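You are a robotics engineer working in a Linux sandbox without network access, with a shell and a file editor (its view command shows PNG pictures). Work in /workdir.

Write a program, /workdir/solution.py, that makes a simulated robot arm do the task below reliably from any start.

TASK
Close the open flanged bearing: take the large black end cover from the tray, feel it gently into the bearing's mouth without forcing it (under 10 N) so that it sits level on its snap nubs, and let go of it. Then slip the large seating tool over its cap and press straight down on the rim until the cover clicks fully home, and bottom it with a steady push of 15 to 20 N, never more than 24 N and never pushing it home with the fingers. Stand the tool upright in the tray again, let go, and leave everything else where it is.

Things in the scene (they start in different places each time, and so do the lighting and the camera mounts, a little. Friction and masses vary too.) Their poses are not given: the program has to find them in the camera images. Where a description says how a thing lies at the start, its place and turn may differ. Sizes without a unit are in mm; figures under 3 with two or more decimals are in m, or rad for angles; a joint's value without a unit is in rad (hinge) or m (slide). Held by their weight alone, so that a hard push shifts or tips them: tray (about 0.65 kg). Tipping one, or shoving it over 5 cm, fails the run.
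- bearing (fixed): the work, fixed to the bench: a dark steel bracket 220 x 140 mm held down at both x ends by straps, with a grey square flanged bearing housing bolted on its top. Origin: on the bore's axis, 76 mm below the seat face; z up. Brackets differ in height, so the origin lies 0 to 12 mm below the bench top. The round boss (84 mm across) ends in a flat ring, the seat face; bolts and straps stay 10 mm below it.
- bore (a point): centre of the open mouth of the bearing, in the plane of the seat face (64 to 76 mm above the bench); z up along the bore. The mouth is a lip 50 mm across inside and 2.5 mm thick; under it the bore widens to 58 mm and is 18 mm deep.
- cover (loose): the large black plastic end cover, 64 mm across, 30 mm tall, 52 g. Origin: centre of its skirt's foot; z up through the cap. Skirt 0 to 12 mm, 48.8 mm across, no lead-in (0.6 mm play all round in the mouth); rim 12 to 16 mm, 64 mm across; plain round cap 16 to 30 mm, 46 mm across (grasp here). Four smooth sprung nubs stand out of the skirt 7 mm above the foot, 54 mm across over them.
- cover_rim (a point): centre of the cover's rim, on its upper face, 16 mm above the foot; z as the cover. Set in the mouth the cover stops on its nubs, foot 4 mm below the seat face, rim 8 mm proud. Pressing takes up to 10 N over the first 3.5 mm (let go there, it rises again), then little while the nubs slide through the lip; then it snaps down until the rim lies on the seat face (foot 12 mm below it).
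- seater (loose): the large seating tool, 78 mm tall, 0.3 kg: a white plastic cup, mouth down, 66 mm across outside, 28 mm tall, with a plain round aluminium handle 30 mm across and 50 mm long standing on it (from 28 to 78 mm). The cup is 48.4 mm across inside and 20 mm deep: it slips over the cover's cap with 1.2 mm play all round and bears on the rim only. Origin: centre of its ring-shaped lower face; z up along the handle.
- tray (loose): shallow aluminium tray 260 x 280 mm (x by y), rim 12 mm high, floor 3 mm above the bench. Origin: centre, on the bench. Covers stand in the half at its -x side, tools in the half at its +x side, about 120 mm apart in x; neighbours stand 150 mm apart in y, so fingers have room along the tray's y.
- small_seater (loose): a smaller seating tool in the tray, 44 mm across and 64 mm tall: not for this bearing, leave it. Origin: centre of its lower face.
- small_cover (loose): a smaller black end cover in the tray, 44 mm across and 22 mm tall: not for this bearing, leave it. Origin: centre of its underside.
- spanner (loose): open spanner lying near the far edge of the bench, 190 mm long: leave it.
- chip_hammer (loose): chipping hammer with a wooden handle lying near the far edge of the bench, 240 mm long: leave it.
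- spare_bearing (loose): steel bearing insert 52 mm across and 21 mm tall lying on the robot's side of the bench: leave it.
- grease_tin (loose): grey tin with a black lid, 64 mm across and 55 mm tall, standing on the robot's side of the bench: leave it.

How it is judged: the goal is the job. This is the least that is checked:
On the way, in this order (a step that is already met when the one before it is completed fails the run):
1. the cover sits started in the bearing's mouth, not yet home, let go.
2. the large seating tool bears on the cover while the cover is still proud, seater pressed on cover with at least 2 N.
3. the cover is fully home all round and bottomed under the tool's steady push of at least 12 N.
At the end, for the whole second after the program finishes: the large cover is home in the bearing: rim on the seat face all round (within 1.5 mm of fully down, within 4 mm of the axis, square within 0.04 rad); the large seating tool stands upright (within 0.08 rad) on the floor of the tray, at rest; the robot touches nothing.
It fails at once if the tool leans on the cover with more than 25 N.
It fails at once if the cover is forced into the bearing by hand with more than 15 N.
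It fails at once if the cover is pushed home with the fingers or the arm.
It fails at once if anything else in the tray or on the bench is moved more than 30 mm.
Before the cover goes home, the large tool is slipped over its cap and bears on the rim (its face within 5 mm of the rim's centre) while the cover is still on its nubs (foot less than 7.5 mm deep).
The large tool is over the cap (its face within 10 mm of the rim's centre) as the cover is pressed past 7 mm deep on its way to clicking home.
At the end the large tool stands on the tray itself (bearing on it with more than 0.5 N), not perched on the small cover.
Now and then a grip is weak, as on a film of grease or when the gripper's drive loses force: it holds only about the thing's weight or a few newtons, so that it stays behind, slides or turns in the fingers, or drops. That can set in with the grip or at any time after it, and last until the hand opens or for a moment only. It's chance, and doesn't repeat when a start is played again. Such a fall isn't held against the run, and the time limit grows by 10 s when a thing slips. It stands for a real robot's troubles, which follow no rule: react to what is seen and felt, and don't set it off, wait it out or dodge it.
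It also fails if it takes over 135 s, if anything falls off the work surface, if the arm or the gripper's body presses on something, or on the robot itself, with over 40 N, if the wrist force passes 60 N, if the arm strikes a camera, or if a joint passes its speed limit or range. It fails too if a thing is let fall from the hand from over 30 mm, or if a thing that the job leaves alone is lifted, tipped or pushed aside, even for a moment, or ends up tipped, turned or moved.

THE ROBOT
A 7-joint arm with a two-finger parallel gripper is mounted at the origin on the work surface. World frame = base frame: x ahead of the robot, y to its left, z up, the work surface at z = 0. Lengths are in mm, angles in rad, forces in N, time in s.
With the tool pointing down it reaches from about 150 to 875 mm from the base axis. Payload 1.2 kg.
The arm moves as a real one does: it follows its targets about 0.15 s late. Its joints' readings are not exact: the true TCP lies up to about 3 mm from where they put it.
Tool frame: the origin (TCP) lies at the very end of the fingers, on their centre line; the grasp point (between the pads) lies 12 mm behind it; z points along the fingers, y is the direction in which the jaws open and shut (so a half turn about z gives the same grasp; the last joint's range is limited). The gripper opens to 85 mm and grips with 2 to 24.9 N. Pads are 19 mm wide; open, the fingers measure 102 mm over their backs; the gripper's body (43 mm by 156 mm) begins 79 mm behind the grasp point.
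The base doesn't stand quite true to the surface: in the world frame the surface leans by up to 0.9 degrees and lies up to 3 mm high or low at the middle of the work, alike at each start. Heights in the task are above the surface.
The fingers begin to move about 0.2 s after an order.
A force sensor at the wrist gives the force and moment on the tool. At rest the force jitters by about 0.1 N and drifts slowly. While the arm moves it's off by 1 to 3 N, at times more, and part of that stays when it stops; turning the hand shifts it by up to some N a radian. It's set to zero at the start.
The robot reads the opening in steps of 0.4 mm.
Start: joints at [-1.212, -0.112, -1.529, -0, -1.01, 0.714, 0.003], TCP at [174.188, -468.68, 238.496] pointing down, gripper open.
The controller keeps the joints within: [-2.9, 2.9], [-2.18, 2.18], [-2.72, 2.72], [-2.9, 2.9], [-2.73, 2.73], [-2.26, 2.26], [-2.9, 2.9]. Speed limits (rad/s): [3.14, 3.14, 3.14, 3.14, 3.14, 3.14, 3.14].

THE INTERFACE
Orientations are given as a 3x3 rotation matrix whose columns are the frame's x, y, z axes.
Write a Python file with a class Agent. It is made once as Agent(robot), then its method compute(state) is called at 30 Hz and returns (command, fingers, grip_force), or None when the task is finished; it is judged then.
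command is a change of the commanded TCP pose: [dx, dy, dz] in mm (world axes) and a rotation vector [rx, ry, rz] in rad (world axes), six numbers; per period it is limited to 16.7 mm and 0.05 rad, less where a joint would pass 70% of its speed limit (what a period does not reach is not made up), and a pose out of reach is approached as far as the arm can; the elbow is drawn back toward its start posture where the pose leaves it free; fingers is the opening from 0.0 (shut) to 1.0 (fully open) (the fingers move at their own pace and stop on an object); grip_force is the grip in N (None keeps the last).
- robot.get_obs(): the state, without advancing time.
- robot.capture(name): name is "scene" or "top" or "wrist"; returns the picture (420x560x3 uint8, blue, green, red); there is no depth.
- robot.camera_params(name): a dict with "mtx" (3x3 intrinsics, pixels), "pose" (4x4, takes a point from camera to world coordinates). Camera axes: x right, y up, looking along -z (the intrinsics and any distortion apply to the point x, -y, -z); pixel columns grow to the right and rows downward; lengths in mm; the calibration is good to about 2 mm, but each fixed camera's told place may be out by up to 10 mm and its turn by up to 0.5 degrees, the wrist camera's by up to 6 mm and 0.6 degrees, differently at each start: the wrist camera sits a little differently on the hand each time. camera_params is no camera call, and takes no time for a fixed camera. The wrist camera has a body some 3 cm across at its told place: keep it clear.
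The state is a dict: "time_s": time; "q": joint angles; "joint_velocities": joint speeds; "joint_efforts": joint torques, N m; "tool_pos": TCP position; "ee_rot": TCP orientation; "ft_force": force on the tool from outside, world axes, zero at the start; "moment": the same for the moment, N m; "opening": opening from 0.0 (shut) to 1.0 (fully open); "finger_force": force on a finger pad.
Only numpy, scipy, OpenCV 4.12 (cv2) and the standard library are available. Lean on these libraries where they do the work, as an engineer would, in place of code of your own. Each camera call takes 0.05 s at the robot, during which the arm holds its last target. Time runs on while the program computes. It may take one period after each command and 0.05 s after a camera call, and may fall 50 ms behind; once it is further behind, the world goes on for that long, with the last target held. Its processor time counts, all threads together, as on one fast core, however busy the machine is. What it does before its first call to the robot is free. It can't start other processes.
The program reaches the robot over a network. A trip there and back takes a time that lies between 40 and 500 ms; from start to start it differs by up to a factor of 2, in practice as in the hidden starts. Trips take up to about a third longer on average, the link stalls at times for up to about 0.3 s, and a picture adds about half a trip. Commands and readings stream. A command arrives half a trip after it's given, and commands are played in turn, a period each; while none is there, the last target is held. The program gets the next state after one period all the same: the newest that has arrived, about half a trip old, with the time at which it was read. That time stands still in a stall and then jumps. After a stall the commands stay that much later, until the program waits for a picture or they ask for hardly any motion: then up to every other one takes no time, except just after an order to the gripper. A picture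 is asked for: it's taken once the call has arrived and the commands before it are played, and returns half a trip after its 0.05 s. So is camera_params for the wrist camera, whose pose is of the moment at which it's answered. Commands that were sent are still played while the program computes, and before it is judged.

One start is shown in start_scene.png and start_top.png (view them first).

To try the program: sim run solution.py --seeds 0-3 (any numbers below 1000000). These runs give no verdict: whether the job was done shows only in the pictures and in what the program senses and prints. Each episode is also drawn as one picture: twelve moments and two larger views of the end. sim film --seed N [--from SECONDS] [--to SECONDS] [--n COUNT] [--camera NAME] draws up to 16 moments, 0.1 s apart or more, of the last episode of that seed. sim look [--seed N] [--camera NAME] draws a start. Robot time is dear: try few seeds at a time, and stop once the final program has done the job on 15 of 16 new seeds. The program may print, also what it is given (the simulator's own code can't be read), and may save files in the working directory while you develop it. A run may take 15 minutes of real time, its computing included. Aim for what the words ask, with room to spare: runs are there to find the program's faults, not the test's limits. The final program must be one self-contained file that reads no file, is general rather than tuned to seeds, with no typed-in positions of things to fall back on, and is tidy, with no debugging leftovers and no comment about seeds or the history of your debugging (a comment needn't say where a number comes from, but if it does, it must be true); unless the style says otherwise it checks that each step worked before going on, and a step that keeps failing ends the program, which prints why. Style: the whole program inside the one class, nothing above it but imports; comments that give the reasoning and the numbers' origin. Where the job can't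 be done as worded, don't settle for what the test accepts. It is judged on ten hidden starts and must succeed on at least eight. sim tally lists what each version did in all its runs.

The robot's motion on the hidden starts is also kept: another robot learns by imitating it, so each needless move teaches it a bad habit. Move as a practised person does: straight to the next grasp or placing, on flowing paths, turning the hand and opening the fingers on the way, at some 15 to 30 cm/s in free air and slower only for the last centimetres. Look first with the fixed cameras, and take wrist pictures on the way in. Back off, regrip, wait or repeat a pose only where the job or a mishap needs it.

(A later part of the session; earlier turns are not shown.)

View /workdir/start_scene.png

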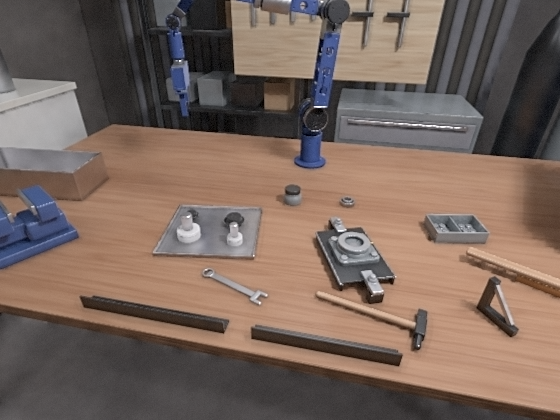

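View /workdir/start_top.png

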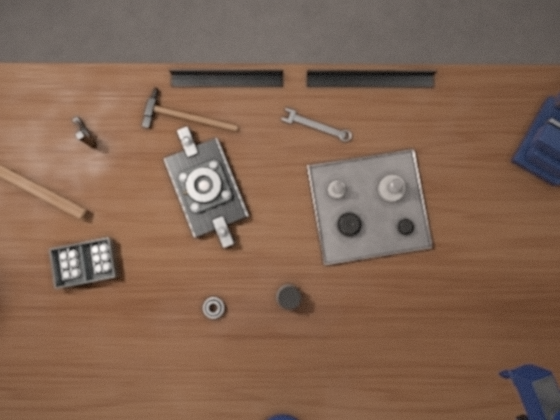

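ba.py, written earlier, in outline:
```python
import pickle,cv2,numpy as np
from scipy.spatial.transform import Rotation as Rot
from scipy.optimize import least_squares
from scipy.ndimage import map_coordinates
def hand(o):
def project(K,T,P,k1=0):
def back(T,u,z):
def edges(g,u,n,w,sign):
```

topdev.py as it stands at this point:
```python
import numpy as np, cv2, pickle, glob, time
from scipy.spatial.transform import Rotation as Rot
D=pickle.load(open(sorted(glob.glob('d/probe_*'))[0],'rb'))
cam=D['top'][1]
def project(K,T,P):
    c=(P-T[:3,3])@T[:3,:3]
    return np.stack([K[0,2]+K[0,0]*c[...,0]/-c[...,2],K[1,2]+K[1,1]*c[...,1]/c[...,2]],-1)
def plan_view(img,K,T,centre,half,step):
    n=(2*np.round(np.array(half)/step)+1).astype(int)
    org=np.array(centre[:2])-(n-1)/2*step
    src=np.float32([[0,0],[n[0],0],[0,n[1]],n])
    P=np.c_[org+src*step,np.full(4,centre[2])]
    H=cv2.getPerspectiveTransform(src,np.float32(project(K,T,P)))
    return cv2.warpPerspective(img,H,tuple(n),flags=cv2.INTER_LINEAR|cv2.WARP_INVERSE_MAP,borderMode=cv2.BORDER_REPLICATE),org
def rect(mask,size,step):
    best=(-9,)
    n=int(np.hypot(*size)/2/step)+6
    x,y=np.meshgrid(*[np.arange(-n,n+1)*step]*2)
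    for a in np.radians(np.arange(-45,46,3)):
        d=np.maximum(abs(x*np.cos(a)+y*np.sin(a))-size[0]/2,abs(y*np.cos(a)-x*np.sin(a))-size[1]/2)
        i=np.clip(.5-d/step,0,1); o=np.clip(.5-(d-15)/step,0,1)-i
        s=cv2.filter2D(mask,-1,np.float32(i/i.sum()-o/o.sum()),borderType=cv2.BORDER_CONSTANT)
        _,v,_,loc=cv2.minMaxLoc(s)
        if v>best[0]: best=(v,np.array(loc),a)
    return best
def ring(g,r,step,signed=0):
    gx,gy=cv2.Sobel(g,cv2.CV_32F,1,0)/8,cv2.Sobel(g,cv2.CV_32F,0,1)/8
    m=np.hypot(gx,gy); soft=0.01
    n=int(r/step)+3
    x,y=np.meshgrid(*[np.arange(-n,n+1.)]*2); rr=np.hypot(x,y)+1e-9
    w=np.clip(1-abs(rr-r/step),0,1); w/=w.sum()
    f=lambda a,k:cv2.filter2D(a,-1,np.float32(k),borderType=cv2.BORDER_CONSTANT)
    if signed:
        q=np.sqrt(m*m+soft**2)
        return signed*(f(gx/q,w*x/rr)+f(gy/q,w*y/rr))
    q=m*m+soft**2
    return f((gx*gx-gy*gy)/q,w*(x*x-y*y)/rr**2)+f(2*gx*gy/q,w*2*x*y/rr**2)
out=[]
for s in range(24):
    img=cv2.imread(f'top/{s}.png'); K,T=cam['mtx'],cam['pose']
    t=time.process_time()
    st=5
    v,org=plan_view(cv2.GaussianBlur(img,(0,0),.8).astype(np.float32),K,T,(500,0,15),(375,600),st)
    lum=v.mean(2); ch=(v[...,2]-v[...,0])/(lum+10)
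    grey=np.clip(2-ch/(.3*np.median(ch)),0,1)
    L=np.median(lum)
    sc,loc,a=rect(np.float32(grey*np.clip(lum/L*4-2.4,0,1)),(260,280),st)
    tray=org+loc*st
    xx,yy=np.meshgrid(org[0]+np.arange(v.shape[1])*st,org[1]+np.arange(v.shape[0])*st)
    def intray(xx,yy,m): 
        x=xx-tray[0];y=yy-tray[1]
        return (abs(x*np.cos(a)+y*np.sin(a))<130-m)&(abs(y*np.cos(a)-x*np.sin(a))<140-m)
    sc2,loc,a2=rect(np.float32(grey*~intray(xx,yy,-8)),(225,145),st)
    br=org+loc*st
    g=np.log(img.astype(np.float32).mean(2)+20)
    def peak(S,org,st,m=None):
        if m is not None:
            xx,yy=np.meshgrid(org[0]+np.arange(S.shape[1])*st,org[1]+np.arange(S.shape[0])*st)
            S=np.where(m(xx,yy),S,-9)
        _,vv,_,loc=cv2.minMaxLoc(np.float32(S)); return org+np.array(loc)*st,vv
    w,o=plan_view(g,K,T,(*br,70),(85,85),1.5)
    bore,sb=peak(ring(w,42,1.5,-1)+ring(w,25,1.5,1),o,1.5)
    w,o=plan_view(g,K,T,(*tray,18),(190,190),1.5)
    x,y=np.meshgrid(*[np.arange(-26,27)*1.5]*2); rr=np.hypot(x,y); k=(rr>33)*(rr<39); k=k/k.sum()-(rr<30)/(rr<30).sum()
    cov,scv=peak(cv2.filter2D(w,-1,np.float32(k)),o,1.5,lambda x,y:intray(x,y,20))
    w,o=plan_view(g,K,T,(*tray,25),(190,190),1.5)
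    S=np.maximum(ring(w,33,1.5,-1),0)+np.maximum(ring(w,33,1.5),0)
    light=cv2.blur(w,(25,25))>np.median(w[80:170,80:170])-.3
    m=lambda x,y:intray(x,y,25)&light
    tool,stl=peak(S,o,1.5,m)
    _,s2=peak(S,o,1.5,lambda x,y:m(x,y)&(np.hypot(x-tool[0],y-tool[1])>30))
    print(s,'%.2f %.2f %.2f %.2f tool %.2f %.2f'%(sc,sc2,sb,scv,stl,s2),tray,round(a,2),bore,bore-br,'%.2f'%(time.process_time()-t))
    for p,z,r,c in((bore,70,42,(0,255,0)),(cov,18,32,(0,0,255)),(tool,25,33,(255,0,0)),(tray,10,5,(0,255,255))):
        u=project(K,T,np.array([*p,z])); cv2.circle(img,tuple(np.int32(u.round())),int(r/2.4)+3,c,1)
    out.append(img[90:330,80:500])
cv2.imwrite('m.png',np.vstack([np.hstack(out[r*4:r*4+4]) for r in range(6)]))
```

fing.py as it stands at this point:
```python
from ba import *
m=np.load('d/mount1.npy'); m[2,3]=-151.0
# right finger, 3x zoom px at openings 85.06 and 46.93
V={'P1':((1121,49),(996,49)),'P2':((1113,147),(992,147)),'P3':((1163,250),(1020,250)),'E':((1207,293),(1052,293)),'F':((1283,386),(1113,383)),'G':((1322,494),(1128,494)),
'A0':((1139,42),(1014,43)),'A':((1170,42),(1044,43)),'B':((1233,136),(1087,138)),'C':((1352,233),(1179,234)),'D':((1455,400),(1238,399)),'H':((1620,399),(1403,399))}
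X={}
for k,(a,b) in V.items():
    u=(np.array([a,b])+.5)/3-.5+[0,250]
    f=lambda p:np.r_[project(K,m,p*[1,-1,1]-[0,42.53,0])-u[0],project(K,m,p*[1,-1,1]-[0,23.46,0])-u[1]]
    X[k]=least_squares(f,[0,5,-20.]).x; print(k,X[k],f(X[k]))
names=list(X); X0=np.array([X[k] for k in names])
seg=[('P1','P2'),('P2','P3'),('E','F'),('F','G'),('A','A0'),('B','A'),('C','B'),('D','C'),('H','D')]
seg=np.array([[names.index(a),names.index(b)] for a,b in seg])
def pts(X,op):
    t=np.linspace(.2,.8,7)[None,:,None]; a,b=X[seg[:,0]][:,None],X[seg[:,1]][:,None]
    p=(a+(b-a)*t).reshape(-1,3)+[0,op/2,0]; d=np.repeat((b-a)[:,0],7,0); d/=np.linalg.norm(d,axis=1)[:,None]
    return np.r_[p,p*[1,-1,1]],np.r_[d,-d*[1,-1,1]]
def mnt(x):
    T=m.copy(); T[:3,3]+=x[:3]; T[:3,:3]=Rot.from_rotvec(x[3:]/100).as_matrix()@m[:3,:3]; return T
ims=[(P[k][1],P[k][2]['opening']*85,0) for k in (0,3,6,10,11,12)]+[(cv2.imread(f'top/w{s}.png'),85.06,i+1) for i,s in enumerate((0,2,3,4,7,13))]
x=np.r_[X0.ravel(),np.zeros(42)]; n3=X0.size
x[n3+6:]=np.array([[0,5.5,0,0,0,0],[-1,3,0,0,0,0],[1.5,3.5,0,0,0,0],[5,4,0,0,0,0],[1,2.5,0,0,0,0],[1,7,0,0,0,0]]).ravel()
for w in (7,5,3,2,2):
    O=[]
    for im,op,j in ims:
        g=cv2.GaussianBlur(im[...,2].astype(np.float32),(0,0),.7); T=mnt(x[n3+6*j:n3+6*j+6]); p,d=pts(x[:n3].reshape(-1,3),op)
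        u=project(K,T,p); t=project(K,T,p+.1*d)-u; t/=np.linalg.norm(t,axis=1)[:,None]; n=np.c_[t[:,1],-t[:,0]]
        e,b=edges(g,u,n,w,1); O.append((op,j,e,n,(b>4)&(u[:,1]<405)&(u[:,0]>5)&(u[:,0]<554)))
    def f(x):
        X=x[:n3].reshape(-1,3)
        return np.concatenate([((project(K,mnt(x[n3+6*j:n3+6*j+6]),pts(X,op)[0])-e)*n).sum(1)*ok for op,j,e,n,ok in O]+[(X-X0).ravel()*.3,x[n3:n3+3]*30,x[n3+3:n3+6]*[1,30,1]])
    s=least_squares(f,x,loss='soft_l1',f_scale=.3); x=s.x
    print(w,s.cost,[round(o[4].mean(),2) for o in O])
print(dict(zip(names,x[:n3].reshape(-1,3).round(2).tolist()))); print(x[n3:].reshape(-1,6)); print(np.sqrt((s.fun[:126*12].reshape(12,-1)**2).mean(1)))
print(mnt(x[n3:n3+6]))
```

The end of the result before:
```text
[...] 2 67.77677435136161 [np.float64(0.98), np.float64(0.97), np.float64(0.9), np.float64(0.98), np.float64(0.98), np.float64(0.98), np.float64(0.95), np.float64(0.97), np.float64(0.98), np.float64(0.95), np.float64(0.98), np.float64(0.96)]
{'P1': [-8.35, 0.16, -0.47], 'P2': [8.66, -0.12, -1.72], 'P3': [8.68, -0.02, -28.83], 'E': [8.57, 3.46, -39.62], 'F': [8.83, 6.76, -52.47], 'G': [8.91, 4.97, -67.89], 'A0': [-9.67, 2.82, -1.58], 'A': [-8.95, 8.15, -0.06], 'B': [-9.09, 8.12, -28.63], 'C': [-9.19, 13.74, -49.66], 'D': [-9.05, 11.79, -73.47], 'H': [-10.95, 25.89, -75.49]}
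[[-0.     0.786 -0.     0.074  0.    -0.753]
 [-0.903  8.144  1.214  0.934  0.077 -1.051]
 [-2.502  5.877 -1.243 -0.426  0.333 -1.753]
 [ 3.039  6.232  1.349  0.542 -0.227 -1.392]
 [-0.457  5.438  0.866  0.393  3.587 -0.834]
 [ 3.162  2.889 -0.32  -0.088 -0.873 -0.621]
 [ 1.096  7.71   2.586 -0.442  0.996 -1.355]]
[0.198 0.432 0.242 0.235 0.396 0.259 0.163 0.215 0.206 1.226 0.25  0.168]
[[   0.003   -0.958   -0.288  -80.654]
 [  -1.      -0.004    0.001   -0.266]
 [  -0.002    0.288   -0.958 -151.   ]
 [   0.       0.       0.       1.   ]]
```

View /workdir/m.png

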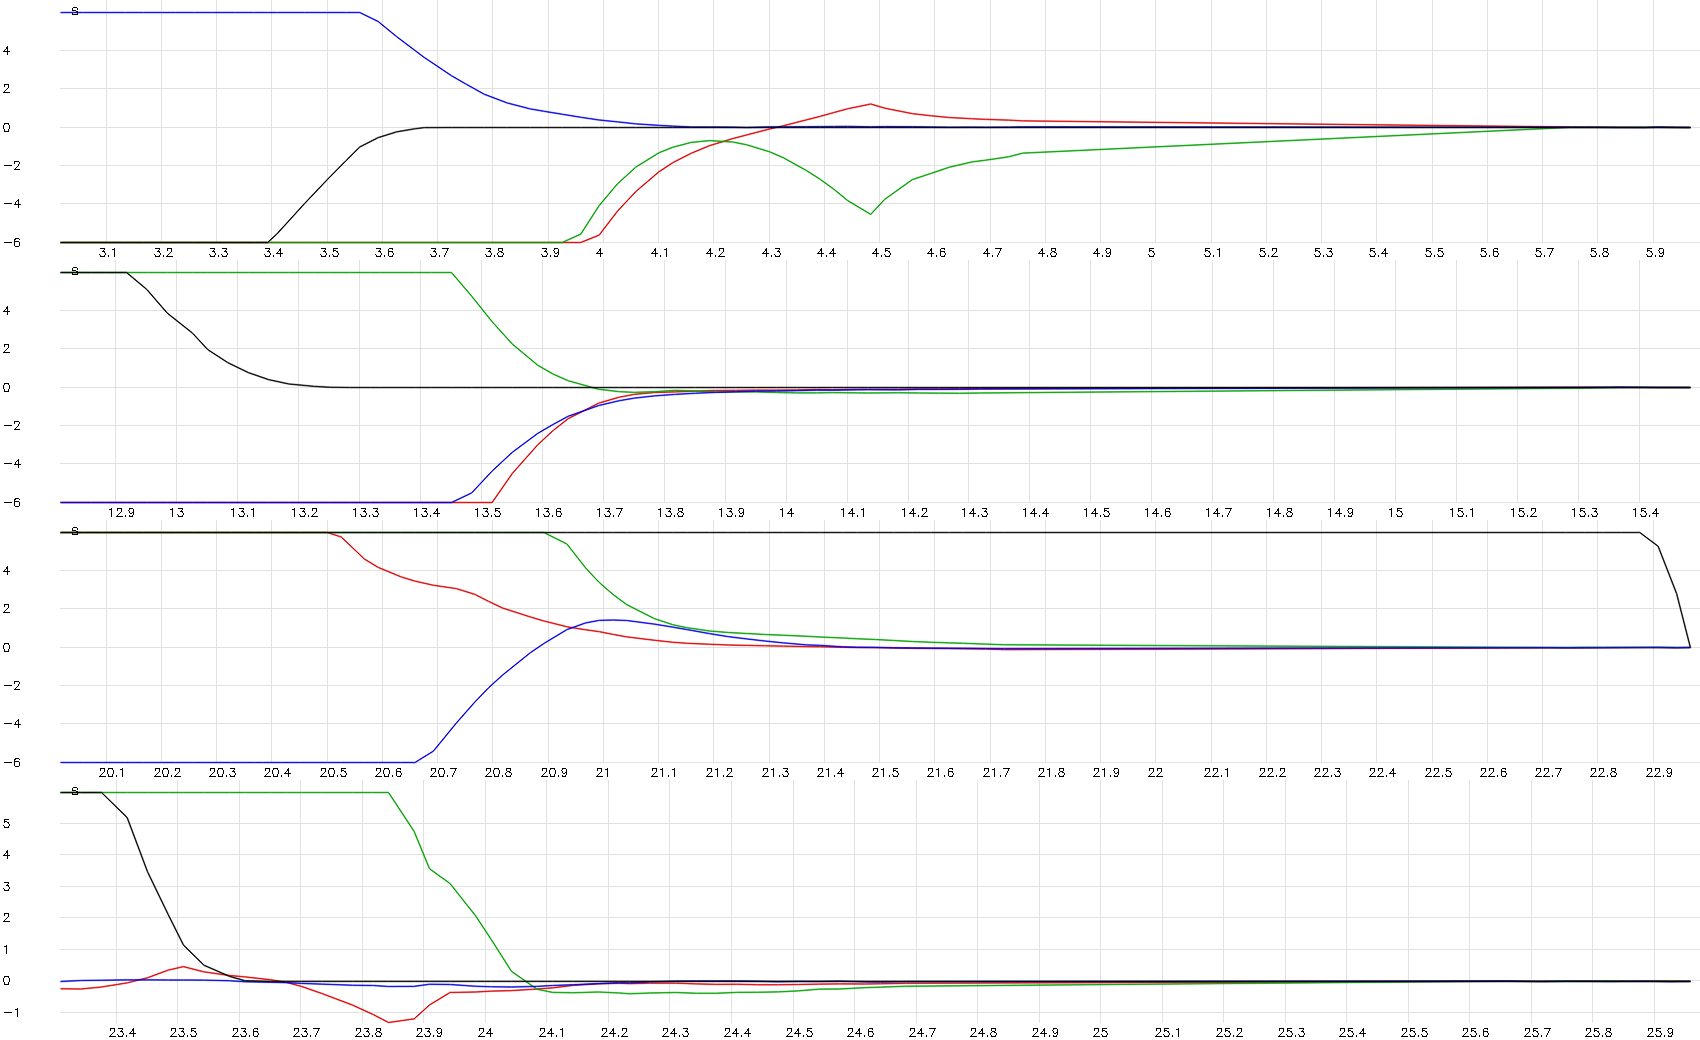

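```bash
cd /workdir; cat > solution.py <<'E'
import cv2
import numpy as np
from scipy.ndimage import map_coordinates
from scipy.optimize import least_squares
from scipy.spatial.transform import Rotation


class Agent:
    class GiveUp(Exception):
        pass

    class Dropped(Exception):
        pass

    RATE = 30
    STROKE = 85.0
    UP = np.array([0.0, 0.0, 1.0])
    START, START_YAW = (174.188, -468.68, 238.496), np.pi - 1.212 - 0.003
    FAST, BRISK, SLOW = 270.0, 180.0, 40.0

    COVER = dict(name="cover", solids=[(32, 12, 16), (23, 16, 30)], width=46, hold=19, grip=15,
                 rings=[(32, 16, 1, "far"), (32, 12, 1, "near"), (23, 30, 0, "all")])
    TOOL = dict(name="tool", solids=[(33, 0, 28), (15, 28, 78)], width=30, hold=38, grip=24.9,
                rings=[(32.8, 28, 0, "all"), (32.8, 0, 0, "near"), (15, 78, 0, "all")])
    SEAT = dict(name="bearing", solids=[], rings=[(25.05, 0, 1, "all"), (41.85, 0, -1, "all")])
    FINGER = [[(8.66, -0.1, -1.7), (8.68, 0.0, -28.8)],
              [(-8.35, 0.1, -1.0), (8.66, -0.1, -1.7)],
              [(8.57, 3.46, -39.6), (8.83, 6.76, -52.5), (8.91, 4.97, -67.9)],
              [(-10.95, 25.9, -75.5), (-9.05, 11.8, -73.5), (-9.19, 13.74, -49.7), (-9.09, 8.12, -28.6),
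               (-8.95, 8.15, -0.06), (-9.67, 2.82, -1.58)]]

    def __init__(self, robot):
        self.robot = robot
        self.state = robot.get_obs()
        self.pos, self.yaw = np.array(self.START), self.START_YAW
        self.jaws, self.grip = self.STROKE, 10.0
        self.held = None
        self.trips = []
        self.job = self.run()

    def compute(self, state):
        self.state = state
        try:
            step = next(self.job)
        except StopIteration:
            return None
        except self.GiveUp as why:
            print("Stopped:", why)
            return None
        self.pos = self.pos + step[:3]
        self.yaw += step[3]
        return np.r_[step[:3], 0, 0, step[3]], self.jaws / self.STROKE, self.grip

    # ------------------------------------------------------------------ the job

    def run(self):
        self.survey()
        yield from self.pick(self.COVER)
        yield from self.start_cover()
        yield from self.pick(self.TOOL)
        yield from self.press_home()
        yield from self.put_tool_back()

    def pick(self, thing):
        name = thing["name"]
        guess = self.place[name]
        hover = np.r_[guess[:2], max(guess[2] + thing["solids"][-1][2] + 45, 110)]
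        yaw = self.tray_yaw + np.pi
        legs = [(hover, self.FAST)]
        if self.pos[2] < 130:
            legs.insert(0, (np.r_[self.pos[:2], 135], self.BRISK))
        yield from self.travel(legs, yaw, jaws=thing["width"] + 20)
        view = yield from self.look()
        if thing is self.TOOL:
            spots = self.tray_spots(3, 2.0)
        else:
            spots = self.grid(guess, 35, 1.5)
        found, score = self.search(view, thing, spots, self.finger_solids())
        found, _, share = self.refine(view, thing, found, self.finger_solids())
        print(name, "found", found.round(1), "guess", guess.round(1), round(score, 2), round(share, 2))
        if thing is self.COVER:
            shift = found - guess
            self.tray = self.tray + shift
            for other in self.place:
                self.place[other] = self.place[other] + shift
        self.place[name] = found
        grasp = found + thing["hold"] * self.UP
        top = found + (thing["solids"][-1][2] + 22) * self.UP
        yield from self.travel([(top, self.BRISK), (grasp + 6 * self.UP, 120), (grasp, self.SLOW)])
        self.jaws, self.grip = 0.0, thing["grip"]
        for _ in range(3 * self.RATE):
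            yield np.zeros(4)
            if self.state["finger_force"] > 0.5 * self.grip:
                break
        print("gap", self.gap())
        self.held = thing

    def stand_off(self, seat, height):
        along = np.cross(self.UP, seat) / np.hypot(*seat[:2])
        side = np.sign(along @ (self.pos - seat))
        return np.r_[(seat + 12 * side * along)[:2], height]

    def start_cover(self):
        seat = self.place["bearing"]
        carry = self.tray[2] + 78 + 15 + 19
        over = self.stand_off(seat, carry)
        yield from self.travel([(np.r_[self.pos[:2], carry], self.BRISK), (over, self.FAST)])
        view = yield from self.look()
        hand = self.state["tool_pos"]
        fingers = self.finger_solids()
        cover, s1 = self.search(view, self.COVER, self.grid(hand - 19 * self.UP, 5, 1, (-6, -3, 0, 3)), fingers)
        cover, t1, q1 = self.refine(view, self.COVER, cover, fingers)
        hiding = fingers + [(*cover[:2], r, cover[2] + a, cover[2] + b) for r, a, b in self.COVER["solids"]]
        seat, s2 = self.search(view, self.SEAT, self.grid(seat, 14, 1, (-8, -4, 0, 4, 8)), hiding)
        seat, t2, q2 = self.refine(view, self.SEAT, seat, hiding)
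        print("in hand", (cover - hand).round(2), t1, s1, q1, "seat", seat.round(2), t2, s2, q2, self.place["bearing"])
        self.place["bearing"] = seat
        level = seat + hand - cover
        yield from self.travel([(level + 12 * self.UP, 60), (level + 2.5 * self.UP, 25)])
        touched = yield from self.feel_down(level[2] - 6, 1.5, 1.8)
        print("depth", (self.state["tool_pos"] - level).round(2), touched)
        yield from self.travel([(np.r_[self.pos[:2], self.state["tool_pos"][2]], self.SLOW)], ease=0.15)
        yield from self.release()

    def press_home(self):
        seat = self.place["bearing"]
        carry = seat[2] + 26 + 70
        yield from self.travel([(np.r_[self.pos[:2], carry], self.BRISK), (self.stand_off(seat, carry), self.FAST)])
        view = yield from self.look()
        hand = self.state["tool_pos"]
        fingers = self.finger_solids()
        tool, s1 = self.search(view, self.TOOL, self.grid(hand - 38 * self.UP, 5, 1, range(-30, 9, 3)), fingers)
        tool, t1, q1 = self.refine(view, self.TOOL, tool, fingers)
        print("in hand", (tool - hand).round(2), t1, s1, q1)
        level = seat + hand - tool
        yield from self.travel([(level + 42 * self.UP, 80), (level + 29 * self.UP, 30)])
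        touched = yield from self.feel_down(level[2] + 23.5, 1.5, 2.5)
        print("cap", (self.state["tool_pos"] - level).round(2), touched)
        if touched:
            raise self.GiveUp("cap")
        zero = self.zero
        while self.pos[2] > level[2] + 12:
            yield np.array([0, 0, -12 / self.RATE, 0])
        lag = self.lag()
        steady = 0
        while steady < self.RATE:
            push = self.state["ft_force"][2] - zero[2]
            speed = np.clip((17.5 - push) / (2.5 * 1.6 * lag), -3, 4)
            steady = steady + 1 if 15.5 < push < 19.5 else 0
            yield np.array([0, 0, -speed / self.RATE, 0])
        print("home", (self.state["tool_pos"] - level).round(2), push, lag)

    def put_tool_back(self):
        stand = self.place["tool"] + 38 * self.UP
        carry = self.place["bearing"][2] + 18 + 60
        yield from self.travel([(self.pos + 14 * self.UP, self.SLOW), (np.r_[self.pos[:2], carry], self.BRISK),
                                (np.r_[stand[:2], carry], self.FAST), (stand + 15 * self.UP, self.BRISK),
                                (stand + 3 * self.UP, self.SLOW)])
        touched = yield from self.feel_down(stand[2] - 14, 2.0, 2.5)
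        print("stood", (self.state["tool_pos"] - stand).round(2), touched)
        yield from self.travel([(np.r_[self.pos[:2], self.state["tool_pos"][2]], self.SLOW)], ease=0.15)
        yield from self.release()
        yield from self.travel([(self.pos + 70 * self.UP, self.BRISK)])

    # ------------------------------------------------------------------ motion

    def gap(self):
        return self.state["opening"] * self.STROKE

    def lag(self):
        return np.median(self.trips) + 0.15

    def travel(self, legs, yaw=None, jaws=None, ease=0.5):
        steps, at = [], self.pos
        for goal, speed in legs:
            n = max(1, int(np.ceil(np.linalg.norm(goal - at) / speed * self.RATE)))
            steps += [np.r_[(goal - at) / n, 0]] * n
            at = goal
        steps = np.array(steps)
        if yaw is not None:
            steps[:, 3] = (yaw - self.yaw) / len(steps)
        if jaws is not None:
            self.jaws = jaws
        window = np.hanning(int(ease * self.RATE) + 2)[1:-1]
        yield from np.array([np.convolve(s, window / window.sum()) for s in steps.T]).T

    def feel_down(self, lowest, force, lead):
        forces = []
        while self.state["tool_pos"][2] > self.pos[2] + lead or len(forces) < 4:
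            forces.append(self.state["ft_force"])
            yield np.zeros(4)
        self.zero = np.median(forces[-4:], axis=0)
        for _ in range(8 * self.RATE):
            forces.append(self.state["ft_force"])
            z = self.state["tool_pos"][2]
            if min(f[2] for f in forces[-3:]) - self.zero[2] > force:
                return True
            if z < lowest:
                break
            yield np.array([0, 0, -np.clip(self.pos[2] - z + lead, 0, lead / self.lag() / self.RATE), 0])
        return False

    def release(self):
        width = self.held["width"]
        self.held, self.jaws = None, width + 20
        while self.gap() < width + 3:
            yield np.zeros(4)

    # ------------------------------------------------------------------ seeing

    def capture(self, name):
        before = self.robot.get_obs()["time_s"]
        picture = self.robot.capture(name)
        self.state = self.robot.get_obs()
        self.trips.append(max(0.04, (self.state["time_s"] - before - 0.05) / 1.5))
        return picture

    def hand_pose(self):
        pose = np.eye(4)
        pose[:3, :3], pose[:3, 3] = self.state["ee_rot"], self.state["tool_pos"]
        return pose

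    def look(self):
        for _ in range(2 * self.RATE):
            if np.linalg.norm(self.state["tool_pos"] - self.pos) < 1.5:
                break
            yield np.zeros(4)
        picture = self.capture("wrist")
        return self.make_view(picture.mean(axis=2), self.lens, self.hand_pose() @ self.mount)

    @staticmethod
    def make_view(grey, lens, pose, blur=1.2, faint=0.012):
        grey = np.float32(grey)
        soft = cv2.GaussianBlur(np.log(grey + 20), (0, 0), blur)
        slope = np.dstack(np.gradient(soft)[::-1])
        slope /= np.sqrt((slope ** 2).sum(axis=2, keepdims=True) + faint ** 2)
        slope[[0, -1]] = slope[:, [0, -1]] = 0
        return dict(grey=cv2.GaussianBlur(grey, (0, 0), 0.7), slope=slope, lens=lens, pose=pose)

    @staticmethod
    def project(view, points, pose=None):
        pose = view["pose"] if pose is None else pose
        local = (points - pose[:3, 3]) @ pose[:3, :3]
        return local[..., :2] / local[..., 2:] * [-1, 1] * np.diag(view["lens"])[:2] + view["lens"][:2, 2]

    @staticmethod
    def grid(centre, reach, step, heights=(0,)):
        span = np.arange(-reach, reach + step / 2, step)
        return centre + np.stack(np.meshgrid(span, span, heights), axis=-1).reshape(-1, 3)

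    def in_tray(self, points, margin):
        local = (points[..., :2] - self.tray[:2]) @ Rotation.from_euler("z", self.tray_yaw).as_matrix()[:2, :2]
        return (np.abs(local) < np.array([130, 140]) - margin).all(axis=-1)

    def tray_spots(self, height, step):
        spots = self.grid(self.tray + height * self.UP, 170, step)
        return spots[self.in_tray(spots, 20)]

    def finger_solids(self):
        tip, across = self.state["tool_pos"], self.state["ee_rot"][:, 1]
        return [(*(tip + side * (self.gap() / 2 + out) * across)[:2], r, tip[2] + low, tip[2] + high)
                for side in (-1, 1) for out, r, low, high in ((4, 10, 0, 30), (8, 11, 30, 90))]

    def outline(self, view, thing, origin, hiding=(), count=96):
        angle = np.linspace(0, 2 * np.pi, count, endpoint=False)
        out = np.c_[np.cos(angle), np.sin(angle), np.zeros(count)]
        eye = view["pose"][:3, 3] - origin
        parts = []
        for r, z, sign, side in thing["rings"]:
            points = r * out + z * self.UP
            ray = eye - points
            facing = (ray * out).sum(axis=1) / ray[:, 2]
            seen = {"all": np.ones(count, bool), "far": facing < 0, "near": facing >= 0}[side]
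            solids = [(0, 0, *s) for s in thing["solids"] if s[2] > z and s[0] < r - 1]
            solids += [(x - origin[0], y - origin[1], q, a - origin[2], b - origin[2]) for x, y, q, a, b in hiding]
            for x, y, q, low, high in solids:
                if high > z:
                    rise = np.linspace(max(low, z), high, 12)[:, None, None] - z
                    passing = (points + ray * rise / ray[:, 2:])[..., :2]
                    seen &= np.linalg.norm(passing - (x, y), axis=2).min(axis=0) > q + 1.5
            parts.append(np.c_[points, np.cross(self.UP, out), np.full(count, sign)][seen])
        parts = np.vstack(parts)
        return parts[:, :3], parts[:, 3:6], parts[:, 6]

    def normals(self, view, points, tangents, pose=None):
        pixels = self.project(view, points, pose)
        along = self.project(view, points + 0.1 * tangents, pose) - pixels
        return pixels, along[:, ::-1] * [-1, 1] / np.linalg.norm(along, axis=1, keepdims=True)

    def match(self, view, points, tangents, signs, shifts):
        _, normals = self.normals(view, points + shifts.mean(axis=0), tangents)
        pixels = np.float32(self.project(view, points + shifts[:, None]))
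        slope = np.vstack([cv2.remap(view["slope"], part, None, cv2.INTER_LINEAR)
                           for part in np.array_split(pixels, 1 + len(pixels) // 30000)])
        across = slope[..., 0] * normals[:, 0] + slope[..., 1] * normals[:, 1]
        either = 2 * across ** 2 - slope[..., 0] ** 2 - slope[..., 1] ** 2
        return np.where(signs, signs * across, either).mean(axis=1)

    def search(self, view, thing, spots, hiding=()):
        points, tangents, signs = self.outline(view, thing, spots.mean(axis=0), hiding, 32)
        scores = self.match(view, points, tangents, signs, spots)
        return spots[scores.argmax()], scores.max()

    @staticmethod
    def find_edges(view, pixels, normals, signs, reach):
        span = np.arange(-reach, reach + 0.01, 0.25)
        probes = pixels[:, None] + span[:, None] * normals[:, None]
        sideways = (normals[:, ::-1] * [-1, 1])[:, None]
        profile = sum(map_coordinates(view["grey"], (probes + k * sideways).T[::-1], order=1, cval=np.nan).T
                      for k in (-1, 0, 1)) / 3
        slope = np.nan_to_num(np.gradient(profile, 0.25, axis=1))
        slope = np.where(signs[:, None], signs[:, None] * slope, np.abs(slope))
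        peak, rows = slope.argmax(axis=1), np.arange(len(pixels))
        inner = np.clip(peak, 1, len(span) - 2)
        a, b, c = slope[rows, inner - 1], slope[rows, inner], slope[rows, inner + 1]
        offset = span[inner] + 0.125 * np.clip((a - c) / (a - 2 * b + c - 1e-9), -1, 1)
        return pixels + offset[:, None] * normals, np.clip((b - 1.5) / 5, 0, 1) * (peak == inner)

    def fit(self, view, model, signs, spread):
        x = np.zeros(len(spread))
        for reach in (4, 2.5, 1.5):
            pixels, normals = self.normals(view, *model(x))
            edges, weight = self.find_edges(view, pixels, normals, signs, reach)

            def misses(x):
                return ((self.project(view, model(x)[0]) - edges) * normals).sum(axis=1)

            def cost(x):
                return np.r_[misses(x) * weight, 0.3 * x / spread]

            x = least_squares(cost, x, loss="cauchy", f_scale=reach / 5, x_scale=spread, max_nfev=12, ftol=1e-4).x
        return x, np.mean((np.abs(misses(x)) < 0.7) & (weight > 0))

    def refine(self, view, thing, origin, hiding=(), lean=0.003):
        points, tangents, signs = self.outline(view, thing, origin, hiding)

        def model(x):
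            return origin + x[:3] + points + np.cross([x[3], x[4], 0], points), tangents

        x, share = self.fit(view, model, signs, np.array([10, 10, 10, lean, lean]))
        return origin + x[:3], x[3:].round(4), share

    def calibrate_mount(self, picture, told):
        view = self.make_view(picture[..., 2], self.lens, told, blur=2.0)
        ends = np.array([pair for line in self.FINGER for pair in zip(line, line[1:])]) + [0, self.gap() / 2, 0]
        ends = np.r_[ends[:, ::-1], ends * [1, -1, 1]]
        run = ends[:, 1] - ends[:, 0]
        points = (ends[:, :1] + np.linspace(0.2, 0.8, 7)[:, None] * run[:, None]).reshape(-1, 3)
        tangents = np.repeat(run / np.linalg.norm(run, axis=1, keepdims=True), 7, axis=0)
        signs = -np.ones(len(points))
        shifts = self.grid(np.zeros(3), 9, 1, (-6, -3, 0, 3, 6))
        shift = shifts[self.match(view, points, tangents, signs, shifts).argmax()]

        def model(x):
            return Rotation.from_rotvec(x[3:]).apply(points) + shift + x[:3], tangents

        x, share = self.fit(view, model, signs, np.array([5, 5, 5, 0.007, 0.007, 0.007]))
        seen = np.eye(4)
        seen[:3, :3], seen[:3, 3] = Rotation.from_rotvec(x[3:]).as_matrix(), shift + x[:3]
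        print("mount", (shift + x[:3]).round(2), x[3:].round(4), share)
        return np.linalg.inv(seen) @ told

    @staticmethod
    def find_rectangle(mask, size, step):
        x, y = np.meshgrid(*[np.arange(-220, 221, step)] * 2, indexing="xy")
        best = (-1.0, 0, 0.0)
        for turn in np.radians(np.arange(-44, 45, 4)):
            c, s = np.cos(turn), np.sin(turn)
            beyond = np.maximum(np.abs(c * x + s * y) - size[0] / 2, np.abs(c * y - s * x) - size[1] / 2)
            inside = np.clip(0.5 - beyond / step, 0, 1)
            border = np.clip(0.5 - (beyond - 20) / step, 0, 1) - inside
            kernel = np.float32(inside / inside.sum() - border / border.sum())
            score = cv2.filter2D(np.float32(mask), -1, kernel, borderType=cv2.BORDER_CONSTANT)
            best = max(best, (score.max(), score.argmax(), turn))
        return best

    def survey(self):
        camera = self.robot.camera_params("top")
        self.read_overhead(self.capture("top"), camera)
        camera = self.robot.camera_params("wrist")
        picture = self.capture("wrist")
        self.lens = camera["mtx"]
        self.mount = self.calibrate_mount(picture, np.linalg.inv(self.hand_pose()) @ camera["pose"])

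    def read_overhead(self, picture, camera):
        view = self.make_view(picture.mean(axis=2), camera["mtx"], camera["pose"], blur=0.7)
        step = 10
        bench = np.stack(np.meshgrid(np.arange(150, 876, step), np.arange(-600, 601, step), 15), axis=-1)[:, :, 0]
        colour = cv2.remap(cv2.GaussianBlur(np.float32(picture), (0, 0), 1.5),
                           np.float32(self.project(view, bench)), None, cv2.INTER_LINEAR)
        light = colour.mean(axis=2)
        warmth = (colour[..., 2] - colour[..., 0]) / (light + 10)
        grey = np.clip(2 - warmth / (0.3 * np.median(warmth)), 0, 1)
        s1, cell, self.tray_yaw = self.find_rectangle(
            grey * np.clip(4 * light / np.median(light) - 2.4, 0, 1), (260, 280), step)
        self.tray = bench.reshape(-1, 3)[cell] * [1.0, 1, 0]
        s2, cell, _ = self.find_rectangle(grey * ~self.in_tray(bench, -10), (220, 140), step)
        bracket = np.r_[bench.reshape(-1, 3)[cell][:2], 70]
        seat, s3 = self.search(view, self.SEAT, self.grid(bracket, 30, 1.5))
        spots = self.tray_spots(3, 2.5)
        cover, s4 = self.search(view, dict(self.COVER, rings=[(32, 14, 1, "all")]), spots)
        tool, s5 = self.search(view, self.TOOL, spots[np.linalg.norm(spots - cover, axis=1) > 65])
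        self.place = dict(bearing=seat, cover=cover, tool=tool)
        print("top", np.round([s1, s2, s3, s4, s5], 2))
E
cat > off.py <<'E'
import pickle,cv2,numpy as np,glob,time,importlib,solution
from ba import P,M,K
np.set_printoptions(precision=3,suppress=True,linewidth=200)
a=solution.Agent.__new__(solution.Agent)
cam=pickle.load(open(sorted(glob.glob('d/probe_*'))[0],'rb'))['top'][1]
out=[]
for s in range(24):
    img=cv2.imread(f'top/{s}.png'); t=time.process_time(); a.read_overhead(img,cam); dt=time.process_time()-t
    v=dict(lens=cam['mtx'],pose=cam['pose'])
    for p,r,c in((a.place['bearing'],42,(0,255,0)),(a.place['cover']+[0,0,15],32,(0,0,255)),(a.place['tool']+[0,0,25],33,(255,0,0))):
        cv2.circle(img,tuple(np.int32(a.project(v,p).round())),int(r/2.4)+3,c,1)
    out.append(img[90:330,80:500])
print(dt)
cv2.imwrite('m.png',np.vstack([np.hstack(out[r*4:r*4+4]) for r in range(6)]))
a.lens=K; a.state=P[0][2]
for im in [P[0][1]]+[cv2.imread(f'top/w{s}.png') for s in (0,2,3,4,7,13)]:
    t=time.process_time(); m=a.calibrate_mount(im,M); print(m[:3,3],time.process_time()-t)
E
OMP_NUM_THREADS=1 python3 off.py
```

View /workdir/m.png

```text
top [0.87 0.76 0.98 0.99 0.57]
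top [0.84 0.74 0.99 0.99 0.76]
top [0.76 0.71 0.99 0.99 0.59]
top [0.88 0.76 0.98 0.99 0.58]
top [0.86 0.78 0.98 1.   0.53]
top [0.9  0.79 0.97 0.99 0.64]
top [0.85 0.79 0.99 0.99 0.65]
top [0.86 0.72 0.98 0.99 0.62]
top [0.87 0.79 0.99 0.99 0.57]
top [0.86 0.7  0.99 0.99 0.68]
top [0.87 0.8  0.95 0.99 0.51]
top [0.88 0.8  0.98 0.99 0.65]
top [0.86 0.65 0.99 0.99 0.57]
top [0.82 0.73 0.99 0.99 0.55]
top [0.88 0.6  0.99 0.99 0.56]
top [0.89 0.79 0.99 0.99 0.64]
top [0.87 0.69 0.98 0.99 0.67]
top [0.9  0.79 0.91 0.99 0.55]
top [0.86 0.77 0.99 0.99 0.62]
top [0.89 0.71 0.99 0.99 0.61]
top [0.86 0.78 0.98 0.99 0.66]
top [0.86 0.79 0.96 0.99 0.67]
top [0.87 0.68 0.98 0.99 0.58]
top [0.75 0.76 0.99 0.99 0.61]
0.9183503139999978
mount [-5.79 -8.22  2.  ] [ 0.017 -0.009 -0.056] 0.29365079365079366
[ -73.703    5.811 -153.258] 0.18771894900000063
mount [ 5.72  5.06 -6.71] [ 0.011  0.015 -0.01 ] 0.23015873015873015
[ -81.09    -3.243 -146.275] 0.18085564000000076
mount [ 4.62  8.59 -3.12] [-0.018 -0.002  0.009] 0.20634920634920634
[ -82.505   -0.851 -148.545] 0.14617250499999912
mount [ 1.27  6.44 -5.65] [-0.002 -0.015 -0.002] 0.2222222222222222
[ -81.019   -2.048 -144.93 ] 0.14388994200000127
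mount [ 9.42  1.84 -4.47] [ 0.009  0.019 -0.016] 0.2777777777777778
[ -84.191   -0.248 -148.949] 0.20162011700000093
mount [-5.74 -8.78  2.95] [ 0.001 -0.002  0.001] 0.2857142857142857
[ -72.246   12.962 -154.539] 0.17316139599999758
mount [-0.53  6.68 -5.61] [-0.022 -0.003  0.019] 0.2619047619047619
[ -77.499    2.282 -145.918] 0.1711034720000022
```

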